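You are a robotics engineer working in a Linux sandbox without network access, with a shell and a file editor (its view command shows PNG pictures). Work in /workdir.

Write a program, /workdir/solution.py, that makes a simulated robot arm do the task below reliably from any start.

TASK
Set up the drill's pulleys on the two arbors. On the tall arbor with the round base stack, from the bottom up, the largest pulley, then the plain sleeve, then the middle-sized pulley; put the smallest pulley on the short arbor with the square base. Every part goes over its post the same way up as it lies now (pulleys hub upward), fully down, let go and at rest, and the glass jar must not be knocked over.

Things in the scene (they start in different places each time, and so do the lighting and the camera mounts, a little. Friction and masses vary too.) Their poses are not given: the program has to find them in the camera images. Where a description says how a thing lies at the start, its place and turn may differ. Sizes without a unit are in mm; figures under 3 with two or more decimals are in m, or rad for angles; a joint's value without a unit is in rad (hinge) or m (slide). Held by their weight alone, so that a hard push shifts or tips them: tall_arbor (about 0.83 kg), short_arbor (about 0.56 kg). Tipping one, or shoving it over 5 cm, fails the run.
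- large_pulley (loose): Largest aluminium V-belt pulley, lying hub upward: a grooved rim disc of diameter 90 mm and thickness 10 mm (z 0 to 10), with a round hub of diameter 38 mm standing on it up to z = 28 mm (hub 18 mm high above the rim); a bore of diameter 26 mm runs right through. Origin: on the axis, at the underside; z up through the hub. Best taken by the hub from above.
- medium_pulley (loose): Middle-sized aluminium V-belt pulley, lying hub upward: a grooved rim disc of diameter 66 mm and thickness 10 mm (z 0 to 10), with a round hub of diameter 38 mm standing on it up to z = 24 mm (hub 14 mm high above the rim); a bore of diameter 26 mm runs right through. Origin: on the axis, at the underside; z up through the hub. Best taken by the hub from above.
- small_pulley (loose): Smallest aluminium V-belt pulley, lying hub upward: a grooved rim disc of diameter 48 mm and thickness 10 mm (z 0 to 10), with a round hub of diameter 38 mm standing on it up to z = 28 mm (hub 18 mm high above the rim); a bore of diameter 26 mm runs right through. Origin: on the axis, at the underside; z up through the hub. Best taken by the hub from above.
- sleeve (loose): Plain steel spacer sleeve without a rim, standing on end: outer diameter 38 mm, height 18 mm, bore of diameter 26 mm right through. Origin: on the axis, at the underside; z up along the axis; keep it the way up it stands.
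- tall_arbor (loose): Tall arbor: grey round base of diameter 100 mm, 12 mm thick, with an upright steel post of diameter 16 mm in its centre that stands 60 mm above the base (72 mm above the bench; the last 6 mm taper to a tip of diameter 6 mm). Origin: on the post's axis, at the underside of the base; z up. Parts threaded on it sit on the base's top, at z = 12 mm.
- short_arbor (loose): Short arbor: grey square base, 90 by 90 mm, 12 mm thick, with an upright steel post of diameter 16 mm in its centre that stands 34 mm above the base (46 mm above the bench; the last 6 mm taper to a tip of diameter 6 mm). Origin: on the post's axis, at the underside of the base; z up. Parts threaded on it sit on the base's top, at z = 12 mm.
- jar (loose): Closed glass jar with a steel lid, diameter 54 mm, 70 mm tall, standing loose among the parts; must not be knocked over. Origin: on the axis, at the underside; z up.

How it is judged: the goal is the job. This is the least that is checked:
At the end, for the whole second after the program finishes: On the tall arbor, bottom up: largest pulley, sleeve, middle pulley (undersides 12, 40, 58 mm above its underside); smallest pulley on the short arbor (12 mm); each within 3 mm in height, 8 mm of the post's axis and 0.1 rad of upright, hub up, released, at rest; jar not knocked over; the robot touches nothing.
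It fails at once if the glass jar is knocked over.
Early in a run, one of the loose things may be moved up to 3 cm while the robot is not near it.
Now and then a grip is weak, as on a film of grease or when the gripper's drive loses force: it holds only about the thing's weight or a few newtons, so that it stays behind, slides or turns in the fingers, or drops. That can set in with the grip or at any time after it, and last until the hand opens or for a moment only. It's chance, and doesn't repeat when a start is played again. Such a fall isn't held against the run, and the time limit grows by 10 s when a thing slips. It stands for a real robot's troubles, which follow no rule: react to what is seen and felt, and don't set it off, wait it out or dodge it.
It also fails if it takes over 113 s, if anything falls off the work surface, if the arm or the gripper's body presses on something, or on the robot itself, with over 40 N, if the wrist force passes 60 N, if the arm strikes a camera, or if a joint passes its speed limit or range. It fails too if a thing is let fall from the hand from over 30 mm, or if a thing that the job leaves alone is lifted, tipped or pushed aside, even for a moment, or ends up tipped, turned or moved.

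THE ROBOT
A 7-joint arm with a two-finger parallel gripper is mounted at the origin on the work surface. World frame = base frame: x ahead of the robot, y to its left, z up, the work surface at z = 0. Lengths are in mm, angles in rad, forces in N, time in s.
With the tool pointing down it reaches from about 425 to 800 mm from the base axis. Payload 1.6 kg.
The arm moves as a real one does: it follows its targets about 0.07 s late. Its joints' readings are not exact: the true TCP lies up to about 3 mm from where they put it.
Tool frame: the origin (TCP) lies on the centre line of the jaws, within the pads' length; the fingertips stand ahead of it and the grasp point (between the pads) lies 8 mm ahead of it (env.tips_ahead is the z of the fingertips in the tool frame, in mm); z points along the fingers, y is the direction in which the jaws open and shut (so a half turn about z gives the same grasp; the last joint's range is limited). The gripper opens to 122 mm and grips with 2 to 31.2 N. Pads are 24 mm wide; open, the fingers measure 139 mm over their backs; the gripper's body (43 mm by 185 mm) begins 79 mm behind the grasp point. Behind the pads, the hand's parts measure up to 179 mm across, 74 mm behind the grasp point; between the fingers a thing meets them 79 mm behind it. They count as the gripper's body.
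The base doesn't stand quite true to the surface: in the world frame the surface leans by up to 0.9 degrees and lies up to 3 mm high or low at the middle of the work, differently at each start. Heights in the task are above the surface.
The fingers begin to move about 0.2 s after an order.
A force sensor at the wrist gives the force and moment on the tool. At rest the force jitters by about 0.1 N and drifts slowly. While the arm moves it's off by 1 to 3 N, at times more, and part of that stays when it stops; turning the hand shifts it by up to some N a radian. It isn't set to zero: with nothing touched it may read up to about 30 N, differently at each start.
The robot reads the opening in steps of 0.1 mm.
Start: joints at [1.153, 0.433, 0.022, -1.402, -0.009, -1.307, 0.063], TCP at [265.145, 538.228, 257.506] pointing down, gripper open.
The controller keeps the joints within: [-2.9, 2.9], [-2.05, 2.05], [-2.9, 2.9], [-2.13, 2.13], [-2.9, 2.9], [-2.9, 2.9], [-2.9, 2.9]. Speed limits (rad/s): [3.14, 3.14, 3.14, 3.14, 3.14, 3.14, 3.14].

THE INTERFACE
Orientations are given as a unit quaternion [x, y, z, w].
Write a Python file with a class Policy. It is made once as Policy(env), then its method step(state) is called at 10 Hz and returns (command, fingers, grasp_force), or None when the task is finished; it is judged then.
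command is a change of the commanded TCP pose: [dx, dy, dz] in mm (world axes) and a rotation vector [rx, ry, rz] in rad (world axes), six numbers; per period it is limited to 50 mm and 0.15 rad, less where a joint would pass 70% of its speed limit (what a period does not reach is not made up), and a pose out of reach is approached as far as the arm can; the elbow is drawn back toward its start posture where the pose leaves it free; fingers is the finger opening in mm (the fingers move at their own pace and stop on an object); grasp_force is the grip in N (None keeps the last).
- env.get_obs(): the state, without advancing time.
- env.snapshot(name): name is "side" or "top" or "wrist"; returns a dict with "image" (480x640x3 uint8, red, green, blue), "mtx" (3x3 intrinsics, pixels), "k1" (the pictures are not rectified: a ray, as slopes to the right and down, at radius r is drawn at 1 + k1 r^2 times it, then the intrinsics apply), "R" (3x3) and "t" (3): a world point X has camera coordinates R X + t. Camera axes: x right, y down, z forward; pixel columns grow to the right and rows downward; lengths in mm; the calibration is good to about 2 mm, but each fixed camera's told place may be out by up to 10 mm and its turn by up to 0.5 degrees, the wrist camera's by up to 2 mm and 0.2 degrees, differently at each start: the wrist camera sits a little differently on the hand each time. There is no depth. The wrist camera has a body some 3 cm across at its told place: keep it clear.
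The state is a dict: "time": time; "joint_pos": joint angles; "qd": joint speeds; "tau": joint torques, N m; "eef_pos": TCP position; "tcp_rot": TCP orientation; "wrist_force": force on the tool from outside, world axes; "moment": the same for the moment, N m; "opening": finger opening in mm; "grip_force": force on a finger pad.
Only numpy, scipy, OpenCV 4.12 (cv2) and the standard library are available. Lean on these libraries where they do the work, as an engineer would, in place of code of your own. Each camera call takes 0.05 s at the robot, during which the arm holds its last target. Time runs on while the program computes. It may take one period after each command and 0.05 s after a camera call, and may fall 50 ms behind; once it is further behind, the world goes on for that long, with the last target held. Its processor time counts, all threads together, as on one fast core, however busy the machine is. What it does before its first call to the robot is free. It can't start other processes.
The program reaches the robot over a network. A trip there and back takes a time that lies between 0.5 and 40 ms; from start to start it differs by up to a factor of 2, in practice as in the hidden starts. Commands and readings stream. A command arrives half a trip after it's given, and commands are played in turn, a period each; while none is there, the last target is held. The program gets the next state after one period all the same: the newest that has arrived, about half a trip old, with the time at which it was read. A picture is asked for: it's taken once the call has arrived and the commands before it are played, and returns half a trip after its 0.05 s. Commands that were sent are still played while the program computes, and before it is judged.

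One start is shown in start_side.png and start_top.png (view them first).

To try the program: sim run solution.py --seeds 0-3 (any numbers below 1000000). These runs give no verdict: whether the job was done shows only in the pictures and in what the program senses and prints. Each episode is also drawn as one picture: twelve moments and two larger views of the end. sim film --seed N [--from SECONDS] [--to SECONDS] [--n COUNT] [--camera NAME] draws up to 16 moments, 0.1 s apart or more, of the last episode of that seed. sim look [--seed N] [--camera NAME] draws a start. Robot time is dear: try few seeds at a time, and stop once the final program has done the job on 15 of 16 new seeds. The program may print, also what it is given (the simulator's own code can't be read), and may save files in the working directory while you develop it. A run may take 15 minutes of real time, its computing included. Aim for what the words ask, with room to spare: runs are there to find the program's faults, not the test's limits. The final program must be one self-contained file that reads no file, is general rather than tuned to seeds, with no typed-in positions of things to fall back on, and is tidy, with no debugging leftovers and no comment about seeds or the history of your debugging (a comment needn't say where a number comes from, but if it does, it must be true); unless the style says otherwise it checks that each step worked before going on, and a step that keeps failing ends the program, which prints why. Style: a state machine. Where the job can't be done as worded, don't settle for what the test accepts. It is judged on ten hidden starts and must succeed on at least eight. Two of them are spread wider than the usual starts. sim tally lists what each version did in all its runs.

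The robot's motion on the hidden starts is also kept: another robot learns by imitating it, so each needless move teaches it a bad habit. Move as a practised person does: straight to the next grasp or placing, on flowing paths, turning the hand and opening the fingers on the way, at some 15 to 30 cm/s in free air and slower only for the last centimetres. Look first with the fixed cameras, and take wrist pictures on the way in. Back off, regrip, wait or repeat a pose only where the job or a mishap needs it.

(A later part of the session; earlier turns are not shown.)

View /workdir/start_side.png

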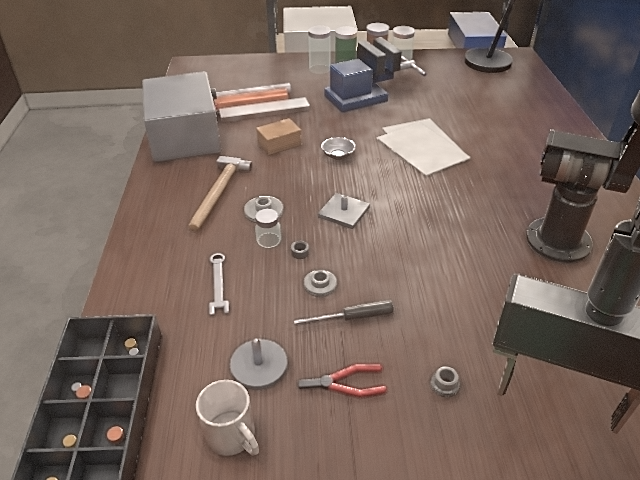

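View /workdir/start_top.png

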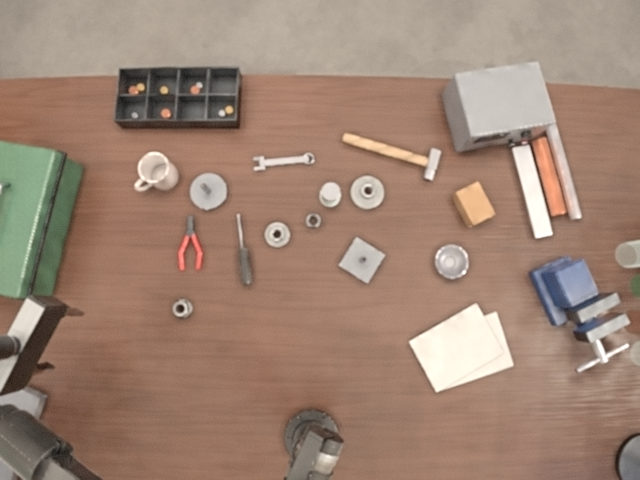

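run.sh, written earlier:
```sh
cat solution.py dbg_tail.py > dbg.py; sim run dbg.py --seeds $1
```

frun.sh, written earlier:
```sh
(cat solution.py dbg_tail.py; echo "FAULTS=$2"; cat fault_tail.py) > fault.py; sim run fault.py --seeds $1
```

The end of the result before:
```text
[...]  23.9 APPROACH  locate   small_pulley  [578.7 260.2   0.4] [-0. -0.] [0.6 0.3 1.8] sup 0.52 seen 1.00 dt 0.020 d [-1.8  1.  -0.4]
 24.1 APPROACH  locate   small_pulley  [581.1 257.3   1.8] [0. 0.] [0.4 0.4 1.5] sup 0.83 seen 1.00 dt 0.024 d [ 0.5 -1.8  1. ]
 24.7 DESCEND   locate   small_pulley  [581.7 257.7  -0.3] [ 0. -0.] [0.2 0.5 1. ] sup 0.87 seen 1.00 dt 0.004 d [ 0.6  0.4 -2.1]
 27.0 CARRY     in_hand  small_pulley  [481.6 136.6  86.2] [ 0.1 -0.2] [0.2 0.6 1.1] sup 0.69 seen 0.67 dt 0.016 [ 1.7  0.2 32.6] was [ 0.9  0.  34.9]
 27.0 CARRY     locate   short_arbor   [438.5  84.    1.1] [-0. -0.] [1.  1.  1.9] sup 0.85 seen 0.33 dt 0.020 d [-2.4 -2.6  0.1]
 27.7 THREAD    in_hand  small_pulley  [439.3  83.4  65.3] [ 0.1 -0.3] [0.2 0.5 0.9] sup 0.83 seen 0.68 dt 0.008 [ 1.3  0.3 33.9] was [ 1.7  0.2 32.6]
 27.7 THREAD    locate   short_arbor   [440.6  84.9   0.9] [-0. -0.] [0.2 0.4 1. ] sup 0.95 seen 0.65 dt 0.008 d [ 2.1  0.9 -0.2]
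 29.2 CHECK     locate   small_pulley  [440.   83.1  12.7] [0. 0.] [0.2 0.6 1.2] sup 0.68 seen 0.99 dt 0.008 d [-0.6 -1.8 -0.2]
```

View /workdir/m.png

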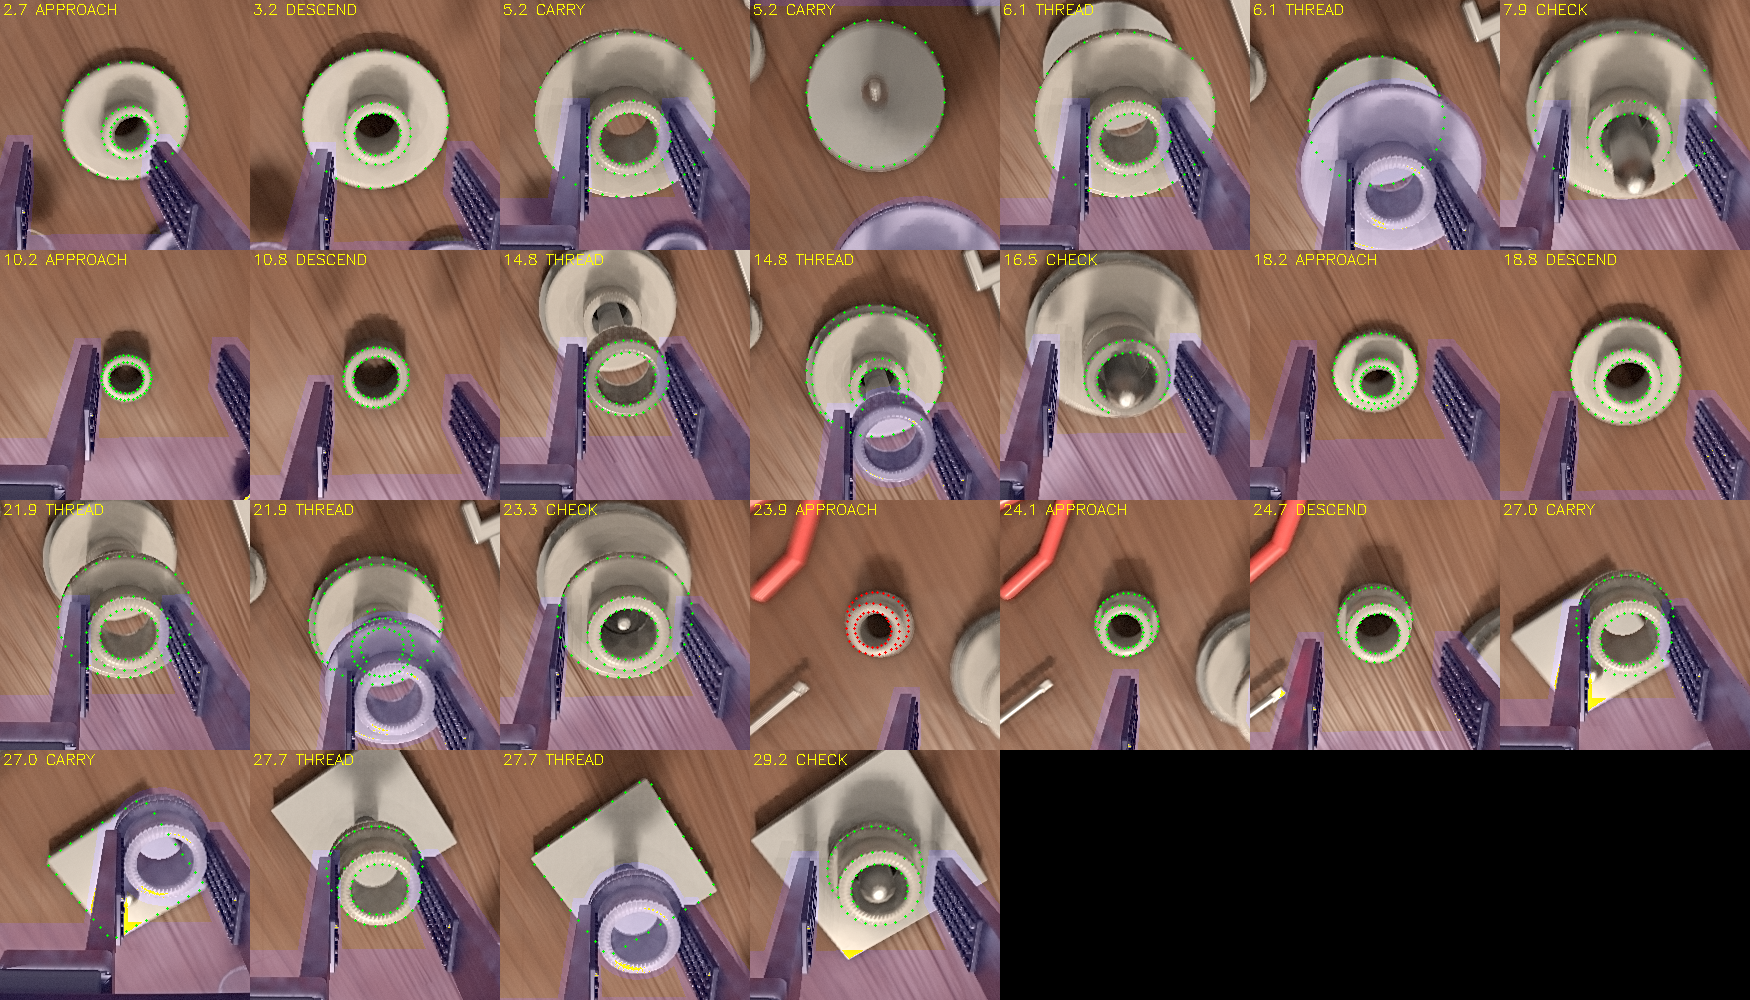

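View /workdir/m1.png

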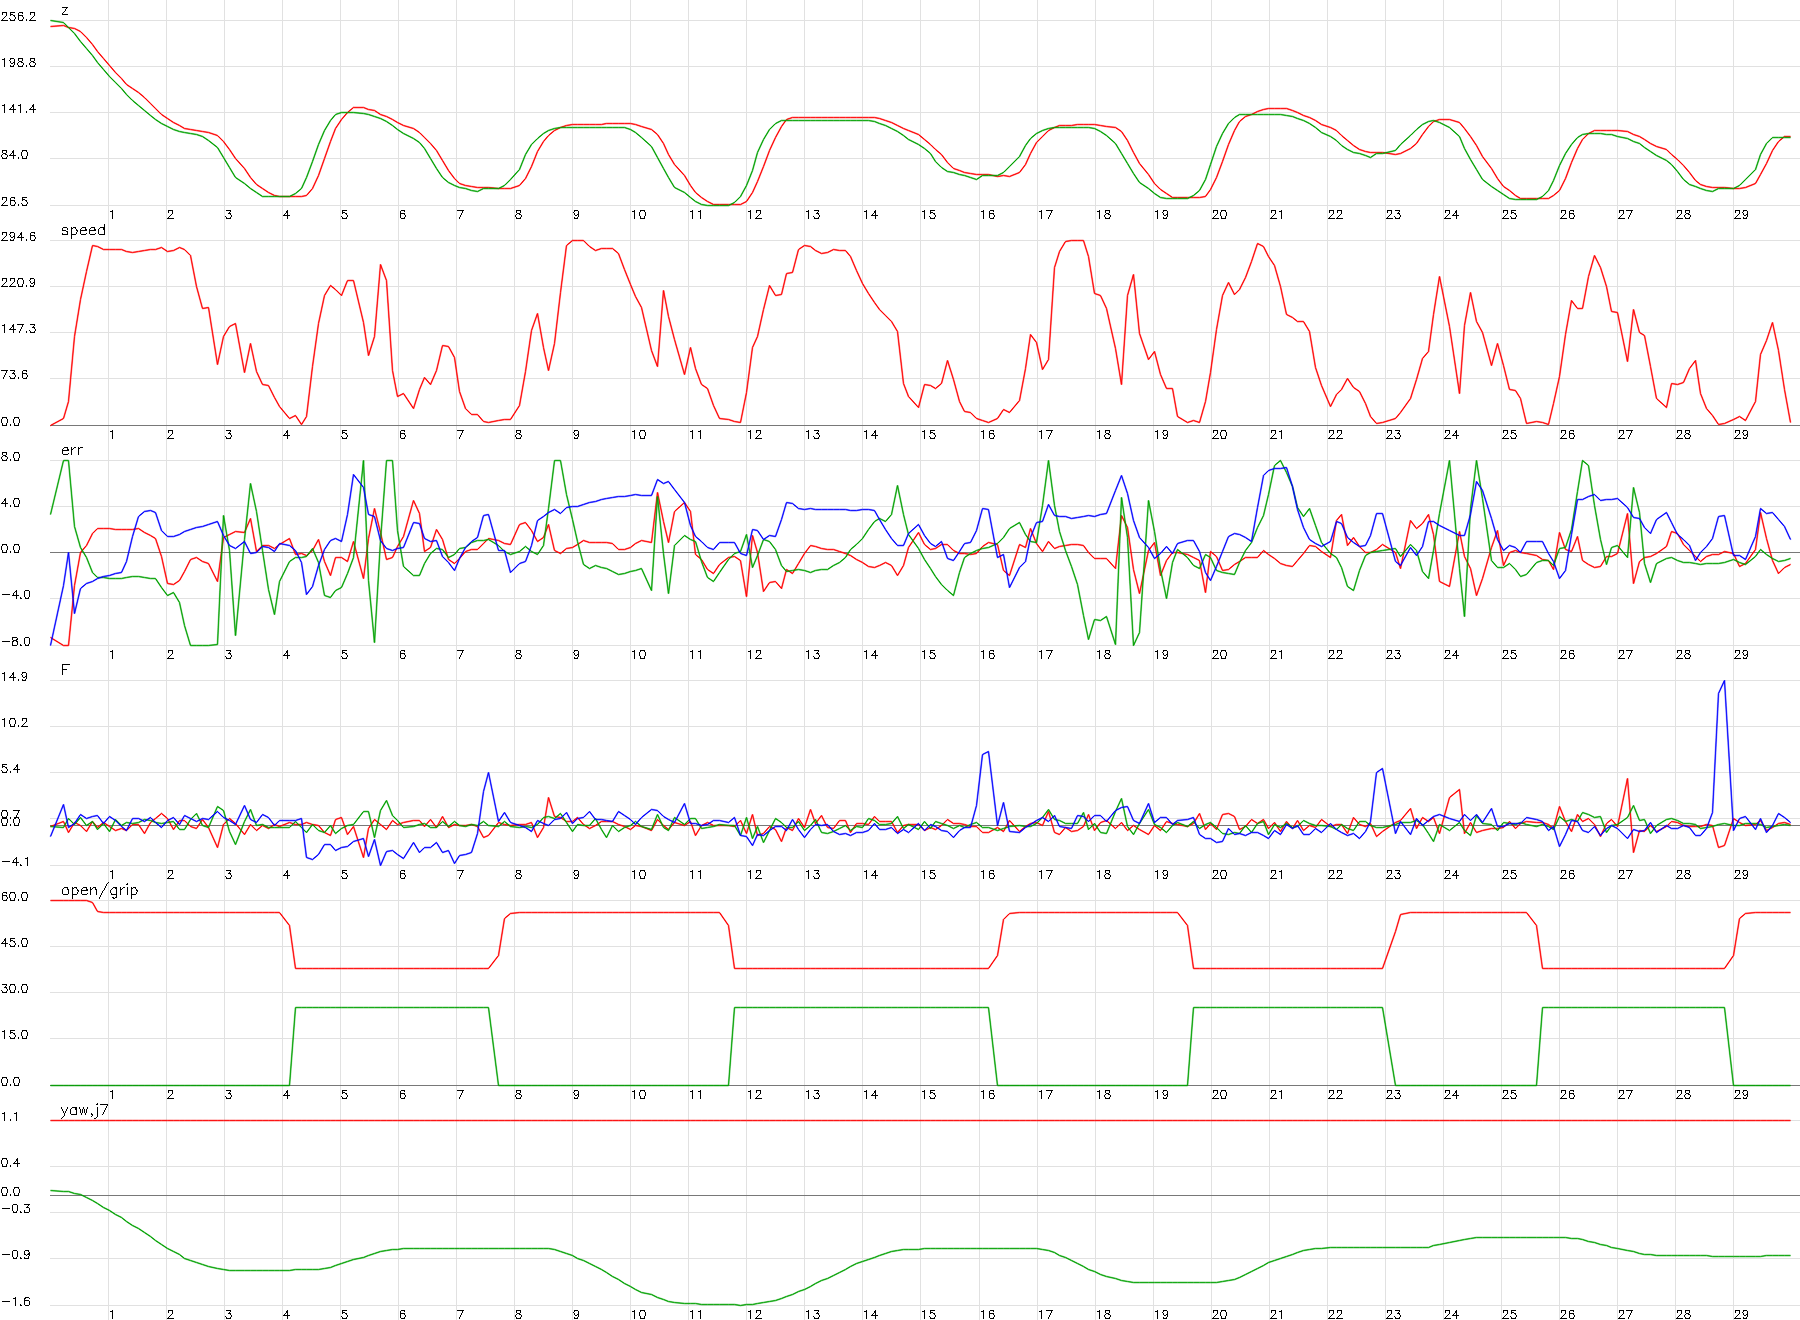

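```bash
cd /workdir; for h in fb733d 9b62c7 b22cee; do python3 ana.py $h | grep "sup " | grep -E "tall" | head -2; done; bash frun.sh 18-19 "dict(large_pulley=('aim',16),sleeve=('arch',70),medium_pulley=('arch',150),small_pulley=('enter',8))" | grep -v drawn
```

```text
  5.4 CARRY     locate   tall_arbor    [ 521.7 -174.7    0.8] [ 0. -0.] [1.2 0.8 2.6] sup 1.00 seen 0.33 dt 0.012 d [ 3.1 -0.9 -0.1]
  6.0 THREAD    locate   tall_arbor    [ 520.  -175.6    0.3] [0. 0.] [0.4 0.4 2.5] sup 1.00 seen 0.38 dt 0.008 d [-1.6 -0.9 -0.5]
  6.1 CARRY     locate   tall_arbor    [ 574.6 -261.5    2. ] [ 0. -0.] [1.3 1.1 3.6] sup 1.00 seen 0.23 dt 0.012 d [-14.6  14.2  -0.1]
  6.6 THREAD    locate   tall_arbor    [ 573.5 -262.7    0.3] [-0.  0.] [0.4 0.4 2.8] sup 1.00 seen 0.42 dt 0.004 d [-1.2 -1.2 -1.7]
  6.5 CARRY     locate   tall_arbor    [ 358.2 -340.4   -1.3] [-0. -0.] [1.3 1.6 3.4] sup 0.35 seen 0.52 dt 0.016 d [ 20.9 -48.4  -0.3]
  7.0 THREAD    locate   tall_arbor    [ 336.2 -294.    -2.2] [0. 0.] [0.4 0.5 3.1] sup 1.00 seen 0.40 dt 0.004 d [-1.  -2.  -1.2]
seed 18: ran (59.13 s, 1.06 s of it while the program computed)
  peaks (forces smoothed over 0.04 s; joint_speed as a share of its limit): {'wrist_N': 3.71, 'joint_speed': 0.43}
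  printed:
    t=6.0 drop large_pulley
    large_pulley slipped from the fingers over its post
    t=11.6 drop sleeve
    t=12.0 sleeve slipped from the fingers; going to FIND_PART
    t=12.5 sleeve is not in view hub upward; going to FIND_PART
    t=13.2 sleeve is not in view hub upward; going to FIND_PART
    t=21.0 sleeve is not in view hub upward; going to FIND_PART
    t=33.3 drop medium_pulley
    t=33.8 medium_pulley slipped from the fingers; going to FIND_PART
    medium_pulley went past its seat with nothing felt
    t=40.5 medium_pulley is not seated; going to FIND_PART
    t=41.0 medium_pulley is not in view hub upward; going to FIND_PART
    t=41.8 medium_pulley is not in view hub upward; going to FIND_PART
    t=50.0 medium_pulley is not in view hub upward; going to FIND_PART
    t=57.8 stopped: medium_pulley is not in view hub upward (FIND_PART failed 4 times)
    log 4fe4bc
seed 19: ran (34.53 s, 0.08 s of it while the program computed)
  peaks (forces smoothed over 0.04 s; joint_speed as a share of its limit): {'wrist_N': 8.58, 'joint_speed': 0.48}
  printed:
    t=5.6 drop large_pulley
    large_pulley slipped from the fingers over its post
    t=9.3 drop sleeve
    t=9.7 sleeve slipped from the fingers; going to FIND_PART
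    t=10.8 sleeve is not where it was; going to FIND_PART
    t=20.8 drop medium_pulley
    t=21.3 medium_pulley slipped from the fingers; going to FIND_PART
    t=31.8 drop small_pulley
    small_pulley slipped from the fingers over its post
    all four parts are seated
    log 5bc9c7
2 run
```

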